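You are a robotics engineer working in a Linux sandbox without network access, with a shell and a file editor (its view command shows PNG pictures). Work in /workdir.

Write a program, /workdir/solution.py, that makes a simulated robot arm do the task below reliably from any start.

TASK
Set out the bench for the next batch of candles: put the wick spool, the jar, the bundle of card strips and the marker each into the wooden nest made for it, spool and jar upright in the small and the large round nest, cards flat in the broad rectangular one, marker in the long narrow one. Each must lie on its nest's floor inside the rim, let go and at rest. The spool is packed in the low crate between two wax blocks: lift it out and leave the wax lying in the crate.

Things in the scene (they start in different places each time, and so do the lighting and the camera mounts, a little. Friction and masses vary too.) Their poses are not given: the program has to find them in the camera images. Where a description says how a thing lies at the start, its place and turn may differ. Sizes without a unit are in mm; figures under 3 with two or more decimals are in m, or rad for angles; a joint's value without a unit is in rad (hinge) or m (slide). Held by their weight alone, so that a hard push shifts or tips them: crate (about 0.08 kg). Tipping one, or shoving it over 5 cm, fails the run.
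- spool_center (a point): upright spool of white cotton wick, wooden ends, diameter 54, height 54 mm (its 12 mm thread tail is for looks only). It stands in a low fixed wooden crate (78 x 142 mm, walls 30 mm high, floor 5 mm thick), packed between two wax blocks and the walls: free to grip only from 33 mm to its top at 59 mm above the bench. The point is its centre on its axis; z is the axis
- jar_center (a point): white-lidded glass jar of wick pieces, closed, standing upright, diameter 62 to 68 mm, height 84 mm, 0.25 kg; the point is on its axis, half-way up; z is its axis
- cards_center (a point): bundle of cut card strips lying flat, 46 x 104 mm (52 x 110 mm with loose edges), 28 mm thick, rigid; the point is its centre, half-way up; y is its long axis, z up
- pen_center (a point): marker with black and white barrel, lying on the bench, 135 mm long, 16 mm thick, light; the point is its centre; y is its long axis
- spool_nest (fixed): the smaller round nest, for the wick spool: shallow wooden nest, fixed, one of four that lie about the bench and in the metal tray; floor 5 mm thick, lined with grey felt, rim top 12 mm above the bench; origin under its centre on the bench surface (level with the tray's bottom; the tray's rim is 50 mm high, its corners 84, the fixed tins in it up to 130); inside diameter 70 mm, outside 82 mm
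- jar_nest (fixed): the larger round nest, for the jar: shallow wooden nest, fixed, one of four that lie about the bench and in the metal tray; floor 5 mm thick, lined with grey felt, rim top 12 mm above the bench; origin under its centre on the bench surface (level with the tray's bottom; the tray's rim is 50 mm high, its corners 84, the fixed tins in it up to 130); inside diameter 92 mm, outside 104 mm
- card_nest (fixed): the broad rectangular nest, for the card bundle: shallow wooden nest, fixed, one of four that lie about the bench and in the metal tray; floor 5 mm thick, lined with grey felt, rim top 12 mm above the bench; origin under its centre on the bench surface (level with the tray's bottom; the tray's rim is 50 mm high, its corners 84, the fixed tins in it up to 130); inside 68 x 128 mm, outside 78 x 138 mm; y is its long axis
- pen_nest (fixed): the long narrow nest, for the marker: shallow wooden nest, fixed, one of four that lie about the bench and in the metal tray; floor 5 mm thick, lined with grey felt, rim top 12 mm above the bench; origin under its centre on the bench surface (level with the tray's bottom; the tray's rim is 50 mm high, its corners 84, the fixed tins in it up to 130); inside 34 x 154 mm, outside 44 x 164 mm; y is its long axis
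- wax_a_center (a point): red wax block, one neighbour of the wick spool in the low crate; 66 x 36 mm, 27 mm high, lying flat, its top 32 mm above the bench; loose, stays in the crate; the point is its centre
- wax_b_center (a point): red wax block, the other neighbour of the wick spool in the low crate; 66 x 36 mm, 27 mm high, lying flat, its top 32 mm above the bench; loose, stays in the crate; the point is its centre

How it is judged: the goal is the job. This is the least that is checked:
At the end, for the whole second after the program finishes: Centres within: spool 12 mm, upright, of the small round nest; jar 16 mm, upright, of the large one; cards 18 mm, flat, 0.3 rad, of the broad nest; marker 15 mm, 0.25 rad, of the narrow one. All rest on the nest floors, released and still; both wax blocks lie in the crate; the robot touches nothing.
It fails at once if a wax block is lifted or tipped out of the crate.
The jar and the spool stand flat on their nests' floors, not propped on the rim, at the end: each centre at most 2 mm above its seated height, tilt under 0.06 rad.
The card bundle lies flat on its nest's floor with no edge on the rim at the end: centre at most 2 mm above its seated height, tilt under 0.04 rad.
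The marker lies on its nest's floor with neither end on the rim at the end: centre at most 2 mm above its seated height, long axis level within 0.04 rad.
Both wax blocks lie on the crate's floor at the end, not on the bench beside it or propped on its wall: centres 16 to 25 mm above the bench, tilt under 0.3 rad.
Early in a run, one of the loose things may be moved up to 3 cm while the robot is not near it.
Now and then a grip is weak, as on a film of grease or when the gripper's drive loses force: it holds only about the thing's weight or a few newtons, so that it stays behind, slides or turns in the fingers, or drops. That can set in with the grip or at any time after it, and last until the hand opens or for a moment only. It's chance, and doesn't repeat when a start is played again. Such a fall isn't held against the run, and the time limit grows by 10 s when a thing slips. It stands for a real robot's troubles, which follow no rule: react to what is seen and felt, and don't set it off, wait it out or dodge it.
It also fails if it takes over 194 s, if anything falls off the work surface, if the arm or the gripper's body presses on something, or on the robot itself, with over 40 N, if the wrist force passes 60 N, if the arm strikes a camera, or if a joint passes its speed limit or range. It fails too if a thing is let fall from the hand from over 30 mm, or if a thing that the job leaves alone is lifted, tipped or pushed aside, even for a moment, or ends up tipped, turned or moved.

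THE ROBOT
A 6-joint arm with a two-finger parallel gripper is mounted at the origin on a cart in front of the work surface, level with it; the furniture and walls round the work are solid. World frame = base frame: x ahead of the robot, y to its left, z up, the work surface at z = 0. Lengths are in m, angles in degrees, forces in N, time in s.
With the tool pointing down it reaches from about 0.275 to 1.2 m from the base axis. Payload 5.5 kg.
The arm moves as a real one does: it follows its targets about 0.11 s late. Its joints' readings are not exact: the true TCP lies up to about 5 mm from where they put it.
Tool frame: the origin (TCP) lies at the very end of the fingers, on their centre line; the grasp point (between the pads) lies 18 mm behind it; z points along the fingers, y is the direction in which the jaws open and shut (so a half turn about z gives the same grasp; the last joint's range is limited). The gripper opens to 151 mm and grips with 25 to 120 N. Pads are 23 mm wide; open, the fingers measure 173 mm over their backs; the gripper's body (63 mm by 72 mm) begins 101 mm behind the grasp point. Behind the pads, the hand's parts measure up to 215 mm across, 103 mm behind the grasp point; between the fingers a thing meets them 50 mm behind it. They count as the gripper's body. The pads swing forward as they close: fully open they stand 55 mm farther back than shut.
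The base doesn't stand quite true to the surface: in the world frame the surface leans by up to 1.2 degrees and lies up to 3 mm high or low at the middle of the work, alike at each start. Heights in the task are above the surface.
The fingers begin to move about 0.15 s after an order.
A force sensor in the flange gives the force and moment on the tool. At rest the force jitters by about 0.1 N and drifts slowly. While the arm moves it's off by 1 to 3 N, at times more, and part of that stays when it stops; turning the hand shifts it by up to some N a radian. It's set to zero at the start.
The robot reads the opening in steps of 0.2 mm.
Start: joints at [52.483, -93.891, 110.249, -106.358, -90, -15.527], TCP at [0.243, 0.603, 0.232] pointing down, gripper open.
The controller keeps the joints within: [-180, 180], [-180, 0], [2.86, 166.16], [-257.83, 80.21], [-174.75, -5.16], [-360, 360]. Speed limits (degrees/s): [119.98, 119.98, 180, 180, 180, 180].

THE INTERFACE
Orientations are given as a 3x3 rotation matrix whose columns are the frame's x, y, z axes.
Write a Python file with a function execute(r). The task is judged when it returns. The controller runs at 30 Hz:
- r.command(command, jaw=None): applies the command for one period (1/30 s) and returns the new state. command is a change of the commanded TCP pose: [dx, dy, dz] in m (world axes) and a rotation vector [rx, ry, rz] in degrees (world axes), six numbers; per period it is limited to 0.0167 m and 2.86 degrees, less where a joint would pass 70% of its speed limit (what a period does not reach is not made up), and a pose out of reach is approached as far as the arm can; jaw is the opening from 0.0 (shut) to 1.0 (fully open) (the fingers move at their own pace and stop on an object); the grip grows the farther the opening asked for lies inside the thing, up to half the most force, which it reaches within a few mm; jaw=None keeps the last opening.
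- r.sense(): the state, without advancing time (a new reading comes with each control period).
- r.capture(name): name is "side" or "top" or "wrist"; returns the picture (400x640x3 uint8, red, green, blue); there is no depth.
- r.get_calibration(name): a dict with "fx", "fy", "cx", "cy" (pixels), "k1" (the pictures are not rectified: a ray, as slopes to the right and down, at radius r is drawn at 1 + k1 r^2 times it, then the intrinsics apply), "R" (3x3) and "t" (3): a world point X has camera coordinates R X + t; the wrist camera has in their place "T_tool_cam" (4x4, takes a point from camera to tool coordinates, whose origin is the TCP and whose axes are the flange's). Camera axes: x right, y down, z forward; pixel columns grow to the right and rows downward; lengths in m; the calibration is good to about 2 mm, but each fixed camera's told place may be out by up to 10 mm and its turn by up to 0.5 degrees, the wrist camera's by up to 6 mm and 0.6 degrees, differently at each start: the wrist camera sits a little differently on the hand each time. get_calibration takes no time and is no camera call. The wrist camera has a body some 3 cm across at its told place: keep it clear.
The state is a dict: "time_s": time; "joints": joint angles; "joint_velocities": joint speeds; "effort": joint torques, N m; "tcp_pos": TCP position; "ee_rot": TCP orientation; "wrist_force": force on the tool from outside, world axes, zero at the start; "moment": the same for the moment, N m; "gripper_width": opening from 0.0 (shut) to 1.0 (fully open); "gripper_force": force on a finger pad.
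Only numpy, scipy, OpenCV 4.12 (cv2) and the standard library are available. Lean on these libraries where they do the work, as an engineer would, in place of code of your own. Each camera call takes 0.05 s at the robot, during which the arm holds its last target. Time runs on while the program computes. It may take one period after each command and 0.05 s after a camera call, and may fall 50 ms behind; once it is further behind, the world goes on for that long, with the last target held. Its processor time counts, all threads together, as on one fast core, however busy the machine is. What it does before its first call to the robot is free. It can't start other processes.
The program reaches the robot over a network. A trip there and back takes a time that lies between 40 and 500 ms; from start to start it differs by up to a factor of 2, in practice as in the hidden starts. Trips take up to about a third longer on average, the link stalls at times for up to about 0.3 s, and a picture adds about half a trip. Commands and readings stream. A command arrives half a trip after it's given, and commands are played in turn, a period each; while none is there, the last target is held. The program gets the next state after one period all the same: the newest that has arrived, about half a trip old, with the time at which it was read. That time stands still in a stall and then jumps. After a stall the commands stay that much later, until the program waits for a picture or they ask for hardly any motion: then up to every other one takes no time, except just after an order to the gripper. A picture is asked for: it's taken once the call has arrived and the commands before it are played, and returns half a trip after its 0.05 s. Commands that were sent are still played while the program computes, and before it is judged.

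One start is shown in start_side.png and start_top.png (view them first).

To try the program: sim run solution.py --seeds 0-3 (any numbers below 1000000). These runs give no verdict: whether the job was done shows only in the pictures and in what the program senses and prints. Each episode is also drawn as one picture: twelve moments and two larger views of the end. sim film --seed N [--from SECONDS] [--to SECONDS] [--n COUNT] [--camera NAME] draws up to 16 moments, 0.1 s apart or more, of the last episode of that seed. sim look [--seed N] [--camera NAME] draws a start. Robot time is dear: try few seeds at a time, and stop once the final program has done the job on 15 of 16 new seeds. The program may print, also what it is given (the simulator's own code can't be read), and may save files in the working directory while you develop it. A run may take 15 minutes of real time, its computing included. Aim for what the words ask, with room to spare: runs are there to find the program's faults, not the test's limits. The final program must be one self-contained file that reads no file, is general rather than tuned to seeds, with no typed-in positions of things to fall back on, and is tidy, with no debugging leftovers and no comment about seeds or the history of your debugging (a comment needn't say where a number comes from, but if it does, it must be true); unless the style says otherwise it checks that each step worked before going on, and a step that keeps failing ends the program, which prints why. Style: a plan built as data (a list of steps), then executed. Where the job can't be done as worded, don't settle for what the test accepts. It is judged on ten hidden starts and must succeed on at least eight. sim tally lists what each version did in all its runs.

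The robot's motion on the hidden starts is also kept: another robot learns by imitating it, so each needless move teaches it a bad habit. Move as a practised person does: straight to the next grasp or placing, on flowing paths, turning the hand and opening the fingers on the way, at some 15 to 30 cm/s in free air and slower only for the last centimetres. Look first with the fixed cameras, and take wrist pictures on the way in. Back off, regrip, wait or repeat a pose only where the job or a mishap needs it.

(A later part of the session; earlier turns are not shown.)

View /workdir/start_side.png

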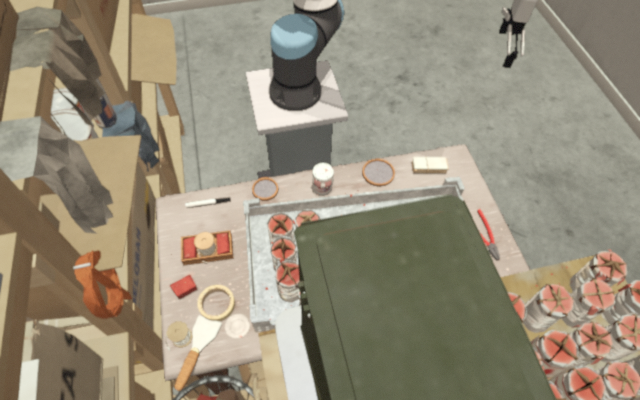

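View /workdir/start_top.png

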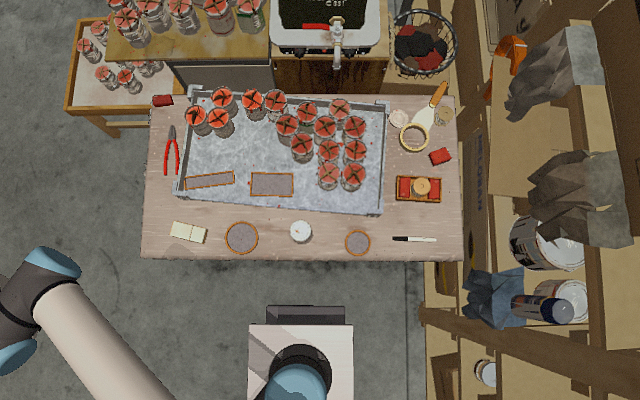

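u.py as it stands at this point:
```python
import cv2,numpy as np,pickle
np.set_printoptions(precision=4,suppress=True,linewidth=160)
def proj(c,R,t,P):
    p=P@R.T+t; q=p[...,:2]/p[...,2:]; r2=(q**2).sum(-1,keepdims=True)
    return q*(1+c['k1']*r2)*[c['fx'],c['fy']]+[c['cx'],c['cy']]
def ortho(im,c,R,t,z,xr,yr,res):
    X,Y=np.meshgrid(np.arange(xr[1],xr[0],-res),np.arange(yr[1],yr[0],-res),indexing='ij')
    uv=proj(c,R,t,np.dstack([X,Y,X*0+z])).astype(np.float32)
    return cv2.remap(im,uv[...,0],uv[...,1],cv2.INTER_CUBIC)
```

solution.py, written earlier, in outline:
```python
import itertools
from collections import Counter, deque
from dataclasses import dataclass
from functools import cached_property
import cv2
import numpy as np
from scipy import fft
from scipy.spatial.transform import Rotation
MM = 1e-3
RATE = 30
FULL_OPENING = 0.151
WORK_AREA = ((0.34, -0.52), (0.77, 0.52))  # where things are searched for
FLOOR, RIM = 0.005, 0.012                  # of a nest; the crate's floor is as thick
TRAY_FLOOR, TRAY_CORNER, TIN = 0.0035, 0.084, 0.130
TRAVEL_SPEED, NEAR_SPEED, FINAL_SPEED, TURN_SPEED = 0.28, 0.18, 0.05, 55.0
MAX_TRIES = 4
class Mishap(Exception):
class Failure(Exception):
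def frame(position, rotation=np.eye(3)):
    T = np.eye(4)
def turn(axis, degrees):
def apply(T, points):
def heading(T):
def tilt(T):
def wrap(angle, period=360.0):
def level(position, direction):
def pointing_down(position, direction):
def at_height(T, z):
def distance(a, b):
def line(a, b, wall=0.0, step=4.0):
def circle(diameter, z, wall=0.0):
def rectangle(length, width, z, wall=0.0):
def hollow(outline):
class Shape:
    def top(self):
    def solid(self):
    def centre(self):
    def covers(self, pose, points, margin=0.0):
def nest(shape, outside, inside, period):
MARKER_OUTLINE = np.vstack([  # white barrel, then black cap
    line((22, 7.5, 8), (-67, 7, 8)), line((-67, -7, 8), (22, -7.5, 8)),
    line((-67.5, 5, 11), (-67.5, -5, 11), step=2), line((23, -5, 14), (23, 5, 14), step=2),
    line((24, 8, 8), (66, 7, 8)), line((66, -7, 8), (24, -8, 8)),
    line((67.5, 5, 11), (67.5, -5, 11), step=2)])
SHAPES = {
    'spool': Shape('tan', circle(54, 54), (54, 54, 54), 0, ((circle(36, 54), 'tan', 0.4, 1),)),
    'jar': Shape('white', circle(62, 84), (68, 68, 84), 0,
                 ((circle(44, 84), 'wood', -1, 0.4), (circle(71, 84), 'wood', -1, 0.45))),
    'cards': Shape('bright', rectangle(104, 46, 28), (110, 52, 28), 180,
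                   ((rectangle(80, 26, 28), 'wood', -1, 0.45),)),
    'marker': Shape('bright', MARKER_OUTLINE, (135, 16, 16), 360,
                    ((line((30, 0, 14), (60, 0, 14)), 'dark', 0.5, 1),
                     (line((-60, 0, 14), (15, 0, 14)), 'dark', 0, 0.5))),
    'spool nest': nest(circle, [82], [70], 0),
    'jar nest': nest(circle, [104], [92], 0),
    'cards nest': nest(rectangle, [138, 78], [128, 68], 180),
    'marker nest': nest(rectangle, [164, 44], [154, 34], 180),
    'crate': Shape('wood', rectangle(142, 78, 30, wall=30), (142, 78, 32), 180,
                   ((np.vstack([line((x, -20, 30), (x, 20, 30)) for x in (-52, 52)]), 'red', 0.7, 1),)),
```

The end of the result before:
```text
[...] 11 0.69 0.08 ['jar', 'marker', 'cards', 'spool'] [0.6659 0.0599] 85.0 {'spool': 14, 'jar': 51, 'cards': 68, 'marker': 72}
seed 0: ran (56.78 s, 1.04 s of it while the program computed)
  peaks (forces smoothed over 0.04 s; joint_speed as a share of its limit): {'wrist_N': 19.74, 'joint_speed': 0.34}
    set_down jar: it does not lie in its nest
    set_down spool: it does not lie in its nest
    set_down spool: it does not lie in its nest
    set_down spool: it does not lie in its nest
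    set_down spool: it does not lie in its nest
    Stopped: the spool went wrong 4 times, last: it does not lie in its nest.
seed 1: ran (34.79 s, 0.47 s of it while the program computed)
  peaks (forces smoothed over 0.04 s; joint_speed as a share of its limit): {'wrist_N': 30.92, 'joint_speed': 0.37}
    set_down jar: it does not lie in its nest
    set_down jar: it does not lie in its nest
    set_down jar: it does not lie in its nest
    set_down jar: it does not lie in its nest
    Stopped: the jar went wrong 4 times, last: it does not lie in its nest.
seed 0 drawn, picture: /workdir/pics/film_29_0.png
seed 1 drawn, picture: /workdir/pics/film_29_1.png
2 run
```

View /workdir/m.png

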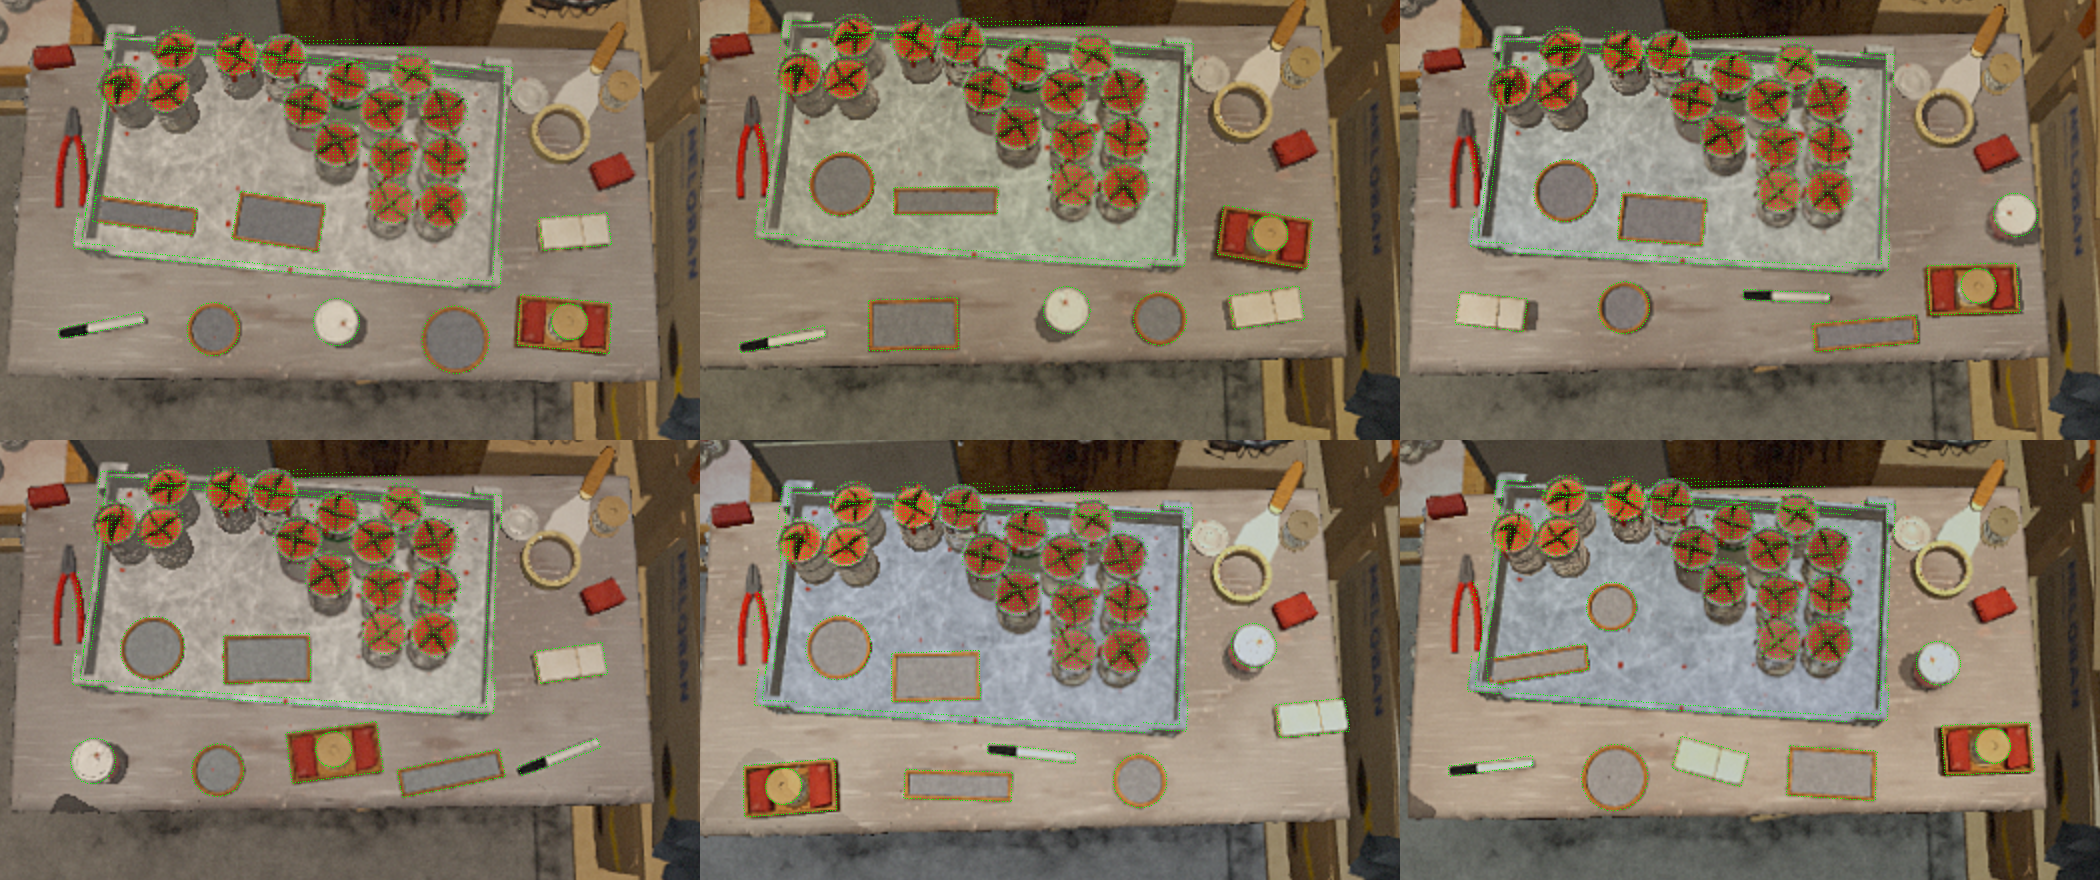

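```bash
cd /workdir; cat > show.py <<'E'
from u import *
from solution import *
import sys
D=pickle.load(open(f'd/r{sys.argv[1]}.pkl','rb'));o=[]
a,b=(int(sys.argv[2]),int(sys.argv[3])) if len(sys.argv)>3 else (2,18)
print('plane',D['plane'])
for i,p in list(enumerate(D['pics']))[a:b]:
    v=View(p['im'],D['cal'][p['cam']],p.get('camera',np.eye(4)))
    im=cv2.resize(p['im'][:,:,::-1],None,fx=1.5,fy=1.5)
    if 'clear' in p:
        cs,_=cv2.findContours((cv2.resize(p['clear'],None,fx=1.5,fy=1.5)<.5).astype(np.uint8),cv2.RETR_LIST,cv2.CHAIN_APPROX_NONE);cv2.drawContours(im,cs,-1,(255,128,0),1)
    print(i,p['cur'],round(p['st']['time_s'],1),'w %.1f F %.1f'%(p['st']['gripper_width']*151,p['st']['gripper_force']))
    for n,sg,p0,p1,m,se,sp in p['fits']:
        if n not in SHAPES: continue
        if 'nest' in n and sg[2]<1 and n[:3] not in p['cur']: pass
        else: print('     %-12s m%.2f s%.2f'%(n,m,se),(p1[:3,3]*1e3).round(1),'d',(np.linalg.inv(p0)@p1)[:3,3].round(4)*1e3,'h%.1f t%.1f'%(heading(p1),tilt(p1)),'sz%.1f'%(sp[2]*1e3))
        for q in v.project(apply(p1,SHAPES[n].outline[:,:3])): cv2.circle(im,tuple((q*1.5+.25).round().astype(int).tolist()),1,(0,255,0) if m>.65 else (255,0,255),-1)
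    im=im[40:520,270:750].copy();cv2.putText(im,f"{i} {p['cur']}",(5,20),0,.7,(0,255,255),2);o.append(im)
while len(o)%4:o.append(o[0]*0)
cv2.imwrite('m.png',np.vstack([np.hstack(o[i:i+4]) for i in range(0,len(o),4)]))
E
cat > grip.py <<'E'
from u import *
import sys
D=pickle.load(open(f'd/r{sys.argv[1]}.pkl','rb'));t0,t1=float(sys.argv[2]),float(sys.argv[3]);k=int(sys.argv[4]) if len(sys.argv)>4 else 1
for cur,c,j,s in D['log'][::k]:
    if t0<s['time_s']<t1: print('%-16s %.2f v%4.0f jaw %.1f w %.1f F %.1f'%(cur,s['time_s'],np.linalg.norm(c[:3])*3e4,j*151,s['gripper_width']*151,s['gripper_force']),(s['tcp_pos']*1e3).round(1),s['wrist_force'].round(1))
E
python3 show.py 0 2 14; python3 grip.py 0 5 11 2
```

View /workdir/m.png

```text
plane [-0.0051  0.0026  0.0046]
2 approach jar 4.6 w 90.1 F 0.0
     jar          m0.88 s1.00 [426.5  -6.7  -2. ] d [ 0.5 -0.1 -0. ] h-0.0 t0.0 sz0.0
3 carry jar 8.3 w 60.2 F 64.6
     jar          m0.10 s0.48 [ 412.5 -182.5  111.6] d [ 2.   0.2 -0.9] h68.0 t1.7 sz2.4
     jar nest     m0.93 s0.55 [ 407.1 -190.8   -3.3] d [-0.9 -0.4 -0. ] h0.0 t0.0 sz0.0
4 set_down jar 10.4 w 74.4 F 0.0
     jar          m0.86 s0.88 [ 412.3 -176.1    1.8] d [-0.8 -1.6 -0. ] h68.0 t0.0 sz0.0
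5 approach jar 11.8 w 90.1 F 0.0
     jar nest     m0.89 s1.00 [ 406.7 -189.6   -3.3] d [-0.4 -0.8 -0. ] h-0.0 t0.0 sz0.0
     jar nest     m0.88 s1.00 [ 406.4 -190.4   -7.1] d [-0.3 -0.8 -3.7] h-0.0 t0.0 sz0.9
     jar          m0.91 s1.00 [ 411.5 -177.1   -1.3] d [ 0.1 -0.2 -0. ] h68.0 t0.0 sz0.0
6 carry jar 15.0 w 61.7 F 64.8
     jar          m0.87 s0.48 [ 406.7 -189.7  112.5] d [-0.1 -0.   0.1] h68.0 t0.1 sz1.6
     jar nest     m1.00 s0.59 [ 406.5 -190.8   -6.4] d [-0.2 -1.2 -0. ] h-0.0 t0.0 sz0.0
7 set_down jar 17.1 w 75.9 F 0.0
     jar          m0.87 s0.70 [ 406.5 -190.7   -1.4] d [0.  0.1 0. ] h68.0 t0.0 sz0.0
8 approach cards 19.2 w 69.9 F 0.0
     crate        m0.94 s1.00 [ 427.6 -355.8   -7.5] d [1.2 0.7 0. ] h84.6 t0.0 sz0.0
     crate        m0.94 s1.00 [ 428.3 -355.7   -5.7] d [ 0.2 -0.7  1.8] h84.6 t0.0 sz0.5
     cards        m0.84 s1.00 [ 574.8 -378.9   -6.4] d [ 0.7 -0.2  0. ] h94.8 t0.0 sz0.0
9 carry cards 23.9 w 43.8 F 61.7
     cards        m0.95 s0.54 [593.3  84.4 162.6] d [0.2 0.2 2.6] h80.7 t1.6 sz0.9
     spool nest   m1.00 s1.00 [421.2 185.   -7.6] d [-2.5  0.2 -4.8] h0.0 t0.0 sz1.1
     cards nest   m1.00 s0.37 [595.   85.6  -4.7] d [-1.  -1.4 -0. ] h81.5 t0.0 sz0.0
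10 set_down cards 26.4 w 57.8 F 0.0
     cards        m0.67 s0.72 [595.8  85.7   0.3] d [-2.1  0.9  0. ] h82.3 t0.0 sz0.0
11 approach spool 29.7 w 75.9 F 0.0
     crate        m1.00 s1.00 [ 427.7 -357.4   -7.3] d [-1.6 -0.3  0. ] h84.6 t0.0 sz0.0
     crate        m1.00 s1.00 [ 427.7 -357.1   -5.9] d [0.3 0.1 1.4] h84.6 t0.0 sz0.6
     spool        m0.94 s1.00 [ 428.  -357.1   -1.9] d [-0.5  0.9  0. ] h0.0 t0.0 sz0.0
12 carry spool 34.7 w 51.6 F 62.6
     spool        m0.94 s0.53 [423.5 185.9  98. ] d [1.  0.3 0.9] h84.6 t1.5 sz1.9
     spool nest   m1.00 s0.62 [424.4 184.2  -4.4] d [ 0.6 -0.7 -0. ] h-0.0 t0.0 sz0.0
13 set_down spool 36.7 w 65.5 F 0.0
     spool        m0.49 s0.95 [423.9 184.6   0.6] d [0.4 0.5 0. ] h84.6 t0.0 sz0.0
     spool        m0.27 s0.97 [425.4 198.8   0.7] d [0.5 1.  0. ] h84.6 t0.0 sz0.0
     spool        m0.12 s0.77 [434.3 183.5   0.6] d [ 1.1  2.2 -0. ] h84.6 t0.0 sz0.0
grasp jar        5.05 v 180 jaw 90.0 w 90.1 F 0.0 [430.9  -2.2 154.6] [0.  0.1 1.4]
grasp jar        5.12 v 180 jaw 90.0 w 90.1 F 0.0 [430.4  -2.8 148.3] [-0.6  0.2  1.2]
grasp jar        5.18 v 180 jaw 90.0 w 90.1 F 0.0 [429.7  -3.7 139. ] [-0.2 -1.2  0.4]
grasp jar        5.24 v 177 jaw 90.0 w 90.1 F 0.0 [428.9  -4.5 129.4] [ 0.3 -0.8  0.7]
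grasp jar        5.32 v 160 jaw 90.0 w 90.1 F 0.0 [427.9  -5.5 116.2] [ 0.1 -0.1 -0.9]
grasp jar        5.38 v 126 jaw 90.0 w 90.1 F 0.0 [427.3  -6.1 105.7] [-0.3  0.4  0.3]
grasp jar        5.44 v  87 jaw 90.0 w 90.1 F 0.0 [426.9  -6.5  93.7] [-0.5 -0.   0.6]
grasp jar        5.52 v  57 jaw 90.0 w 90.1 F 0.0 [426.7  -6.7  80.3] [-0.9 -0.8  1.2]
grasp jar        5.58 v  38 jaw 90.0 w 90.1 F 0.0 [426.6  -6.8  70.2] [-0.5  0.1  0.3]
grasp jar        5.64 v  23 jaw 90.0 w 90.1 F 0.0 [426.4  -6.7  59.8] [-0.8  0.  -0.7]
grasp jar        5.72 v   9 jaw 90.0 w 90.1 F 0.0 [426.3  -6.6  50.6] [ 0.3 -0.7 -0.4]
grasp jar        5.78 v   2 jaw 90.0 w 90.1 F 0.0 [426.3  -6.7  45.5] [-0.1 -0.3 -0.5]
grasp jar        5.84 v   0 jaw 51.0 w 90.1 F 0.0 [426.3  -6.6  41.4] [ 0.4 -0.2 -0.6]
grasp jar        5.90 v   0 jaw 51.0 w 90.1 F 0.0 [426.3  -6.7  38.9] [-0.1 -0.6  0.2]
grasp jar        5.97 v   0 jaw 51.0 w 90.1 F 0.0 [426.3  -6.7  37.1] [ 0.  -0.1  0.1]
grasp jar        6.05 v   0 jaw 51.0 w 90.1 F 0.0 [426.4  -6.7  36.3] [-0.2  0.2  0.1]
grasp jar        6.11 v   0 jaw 51.0 w 90.1 F 0.0 [426.4  -6.7  36.1] [-0.1  0.3  0.1]
grasp jar        6.18 v   0 jaw 51.0 w 89.4 F 0.0 [426.4  -6.7  36. ] [-0.1  0.3 -0. ]
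grasp jar        6.24 v   0 jaw 51.0 w 81.0 F 0.0 [426.5  -6.7  36.1] [-0.1  0.6 -0.3]
grasp jar        6.32 v   0 jaw 51.0 w 69.0 F 0.0 [426.6  -6.8  36.2] [ 1.2 -0.4  1.4]
grasp jar        6.38 v   0 jaw 51.0 w 60.9 F 56.5 [426.8  -6.9  36.4] [-7.1  3.3 40.4]
grasp jar        6.44 v   0 jaw 51.0 w 60.4 F 61.9 [427.4  -7.2  36.9] [-1.4  0.6 13.4]
carry jar        6.51 v   4 jaw 51.0 w 60.4 F 62.0 [427.4  -7.2  36.9] [-1.5  0.5 13.5]
carry jar        6.58 v  22 jaw 51.0 w 60.4 F 62.0 [427.4  -7.2  36.9] [-1.4  0.6 13.4]
carry jar        6.63 v  62 jaw 51.0 w 60.4 F 62.0 [427.4  -7.2  36.9] [-1.4  0.7 13.6]
carry jar        6.72 v 127 jaw 51.0 w 60.4 F 62.0 [427.4  -7.2  36.9] [-1.4  0.4 13.3]
carry jar        6.78 v 197 jaw 51.0 w 60.4 F 61.9 [427.4  -7.1  37. ] [ 0.5 -0.1  9.4]
carry jar        6.85 v 247 jaw 51.0 w 60.2 F 64.4 [427.   -6.9  37.2] [ 0.7 -0.1 -2.7]
carry jar        6.91 v 253 jaw 51.0 w 60.2 F 64.5 [426.2  -6.6  38.4] [-0.7  0.5 -4.3]
carry jar        6.96 v 229 jaw 51.0 w 60.2 F 64.6 [425.9  -6.5  41.3] [-0.5 -0.1 -4.9]
carry jar        7.04 v 230 jaw 51.0 w 60.2 F 64.6 [425.7  -6.4  51.1] [-0.2 -0.2 -4.9]
carry jar        7.11 v 260 jaw 51.0 w 60.2 F 64.6 [425.8  -6.5  63.7] [-0.4  1.  -4.3]
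carry jar        7.18 v 278 jaw 51.0 w 60.2 F 64.6 [426.1  -7.4  81.3] [-0.4  1.8 -2.6]
carry jar        7.25 v 280 jaw 51.0 w 60.2 F 64.6 [426.1 -10.8  97.1] [-0.3  2.5 -2.9]
carry jar        7.31 v 280 jaw 51.0 w 60.2 F 64.6 [425.9 -17.  108.8] [ 0.4  3.  -1.3]
carry jar        7.38 v 278 jaw 51.0 w 60.2 F 64.6 [425.  -28.4 118.9] [ 0.7  2.4 -1.7]
carry jar        7.45 v 277 jaw 51.0 w 60.2 F 64.6 [423.6 -45.6 126.8] [-0.4  2.4 -2.5]
carry jar        7.51 v 271 jaw 51.0 w 60.2 F 64.6 [422.3 -60.6 131.7] [-0.5  1.1 -3.3]
carry jar        7.58 v 236 jaw 51.0 w 60.2 F 64.6 [420.8 -78.2 136.8] [ 0.5  0.9 -4.1]
carry jar        7.65 v 163 jaw 51.0 w 60.2 F 64.6 [419.1 -98.4 142.2] [-1.  -0.1 -2.9]
carry jar        7.71 v  81 jaw 51.0 w 60.2 F 64.6 [ 417.9 -114.2  145.6] [-0.4  1.4 -2.6]
carry jar        7.78 v  22 jaw 51.0 w 60.2 F 64.6 [ 416.5 -132.4  148.4] [-0.3  0.5 -2.4]
carry jar        7.83 v   1 jaw 51.0 w 60.2 F 64.6 [ 415.2 -147.7  149.7] [ 0.1  0.1 -2.3]
carry jar        7.91 v   0 jaw 51.0 w 60.2 F 64.6 [ 413.7 -164.7  150.3] [-0.4 -0.5 -2. ]
set_down jar     8.43 v   2 jaw 51.0 w 60.2 F 64.6 [ 411.8 -184.3  150.3] [-0.2  0.2 -2.9]
set_down jar     8.50 v  20 jaw 51.0 w 60.2 F 64.6 [ 411.8 -184.3  150.3] [ 0.   0.4 -2.9]
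set_down jar     8.57 v  63 jaw 51.0 w 60.2 F 64.6 [ 411.8 -184.3  150.3] [-0.1  0.4 -2.8]
set_down jar     8.63 v 117 jaw 51.0 w 60.2 F 64.6 [ 411.8 -184.3  150.3] [-0.1  0.3 -3.1]
set_down jar     8.70 v 160 jaw 51.0 w 60.2 F 64.6 [ 411.8 -184.3  150.2] [-0.1  0.3 -2.7]
set_down jar     8.77 v 178 jaw 51.0 w 60.2 F 64.6 [ 411.8 -184.4  149.7] [ 0.4  0.4 -2.4]
set_down jar     8.83 v 180 jaw 51.0 w 60.2 F 64.6 [ 411.7 -184.8  147.4] [-0.2  0.5 -1.9]
set_down jar     8.90 v 180 jaw 51.0 w 60.2 F 64.6 [ 411.4 -185.3  142.6] [-0.1 -0.2 -1.8]
set_down jar     8.95 v 179 jaw 51.0 w 60.2 F 64.6 [ 411.  -185.9  137.2] [-1.3 -0.5 -1.6]
set_down jar     9.03 v 168 jaw 51.0 w 60.2 F 64.6 [ 410.1 -187.1  126.3] [-0.1 -0.2 -1.3]
set_down jar     9.09 v 140 jaw 51.0 w 60.2 F 64.6 [ 409.1 -188.2  114.9] [-0.8 -0.6 -2. ]
set_down jar     9.16 v 101 jaw 51.0 w 60.2 F 64.6 [ 408.2 -189.2  103.1] [ 0.3  0.1 -2.5]
set_down jar     9.22 v  67 jaw 51.0 w 60.2 F 64.6 [ 407.6 -190.    91.1] [-0.7 -0.3 -3.6]
set_down jar     9.30 v  44 jaw 51.0 w 60.2 F 64.6 [ 407.1 -190.4   77.9] [-0.4 -0.4 -3.7]
set_down jar     9.36 v  29 jaw 51.0 w 60.2 F 64.6 [ 406.9 -190.5   68.4] [ 0.1  0.7 -3.6]
set_down jar     9.43 v  14 jaw 51.0 w 60.2 F 64.6 [ 406.8 -190.5   59.3] [-0.2  0.4 -3. ]
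set_down jar     9.45 v   4 jaw 51.0 w 60.2 F 64.6 [ 406.7 -190.4   56.4] [ 0.1  0.2 -3.4]
set_down jar     9.56 v   0 jaw 51.0 w 60.2 F 64.6 [ 406.7 -190.4   47.7] [ 0.1  0.1 -3.7]
set_down jar     9.62 v   0 jaw 74.4 w 60.2 F 64.6 [ 406.7 -190.4   44.5] [ 0.7  0.1 -3.3]
set_down jar     9.68 v   0 jaw 74.4 w 60.2 F 64.6 [ 406.7 -190.4   43.2] [ 0.  -0.2 -2.8]
set_down jar     9.74 v   0 jaw 74.4 w 60.2 F 64.6 [ 406.8 -190.5   42.2] [-0.2 -0.1 -2.9]
set_down jar     9.83 v   0 jaw 74.4 w 60.2 F 64.6 [ 406.8 -190.5   41.3] [-0.  -0.  -2.7]
set_down jar     9.89 v   0 jaw 74.4 w 60.2 F 64.6 [ 406.8 -190.5   41.1] [-0.3 -0.2 -2.7]
set_down jar     9.96 v   0 jaw 74.4 w 62.0 F 29.3 [ 406.9 -190.6   41. ] [-0.1  0.1 -1.9]
set_down jar     10.02 v   0 jaw 74.4 w 70.6 F 0.0 [ 407.  -190.7   41.1] [-0.4 -0.   0.5]
approach jar     10.48 v   1 jaw 74.4 w 74.4 F 0.0 [ 407.1 -190.8   41.3] [-0.   0.2  0.4]
approach jar     10.55 v  11 jaw 74.4 w 74.4 F 0.0 [ 407.1 -190.8   41.3] [-0.   0.3  0.3]
approach jar     10.61 v  39 jaw 74.4 w 74.4 F 0.0 [ 407.1 -190.8   41.3] [-0.2  0.1  0.2]
approach jar     10.68 v  92 jaw 74.4 w 74.4 F 0.0 [ 407.1 -190.8   41.3] [-0.   0.2  0.3]
approach jar     10.74 v 163 jaw 74.4 w 74.4 F 0.0 [ 407.1 -190.8   41.3] [-0.1  0.   0.3]
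approach jar     10.81 v 226 jaw 74.4 w 74.4 F 0.0 [ 407.  -190.7   41.5] [-0.3 -0.   0.1]
approach jar     10.87 v 264 jaw 74.4 w 74.4 F 0.0 [ 407.  -190.7   42.5] [-0.5 -0.1 -0.6]
approach jar     10.93 v 275 jaw 74.4 w 74.4 F 0.0 [ 406.9 -190.6   44.9] [ 0.  -0.5 -2. ]
```

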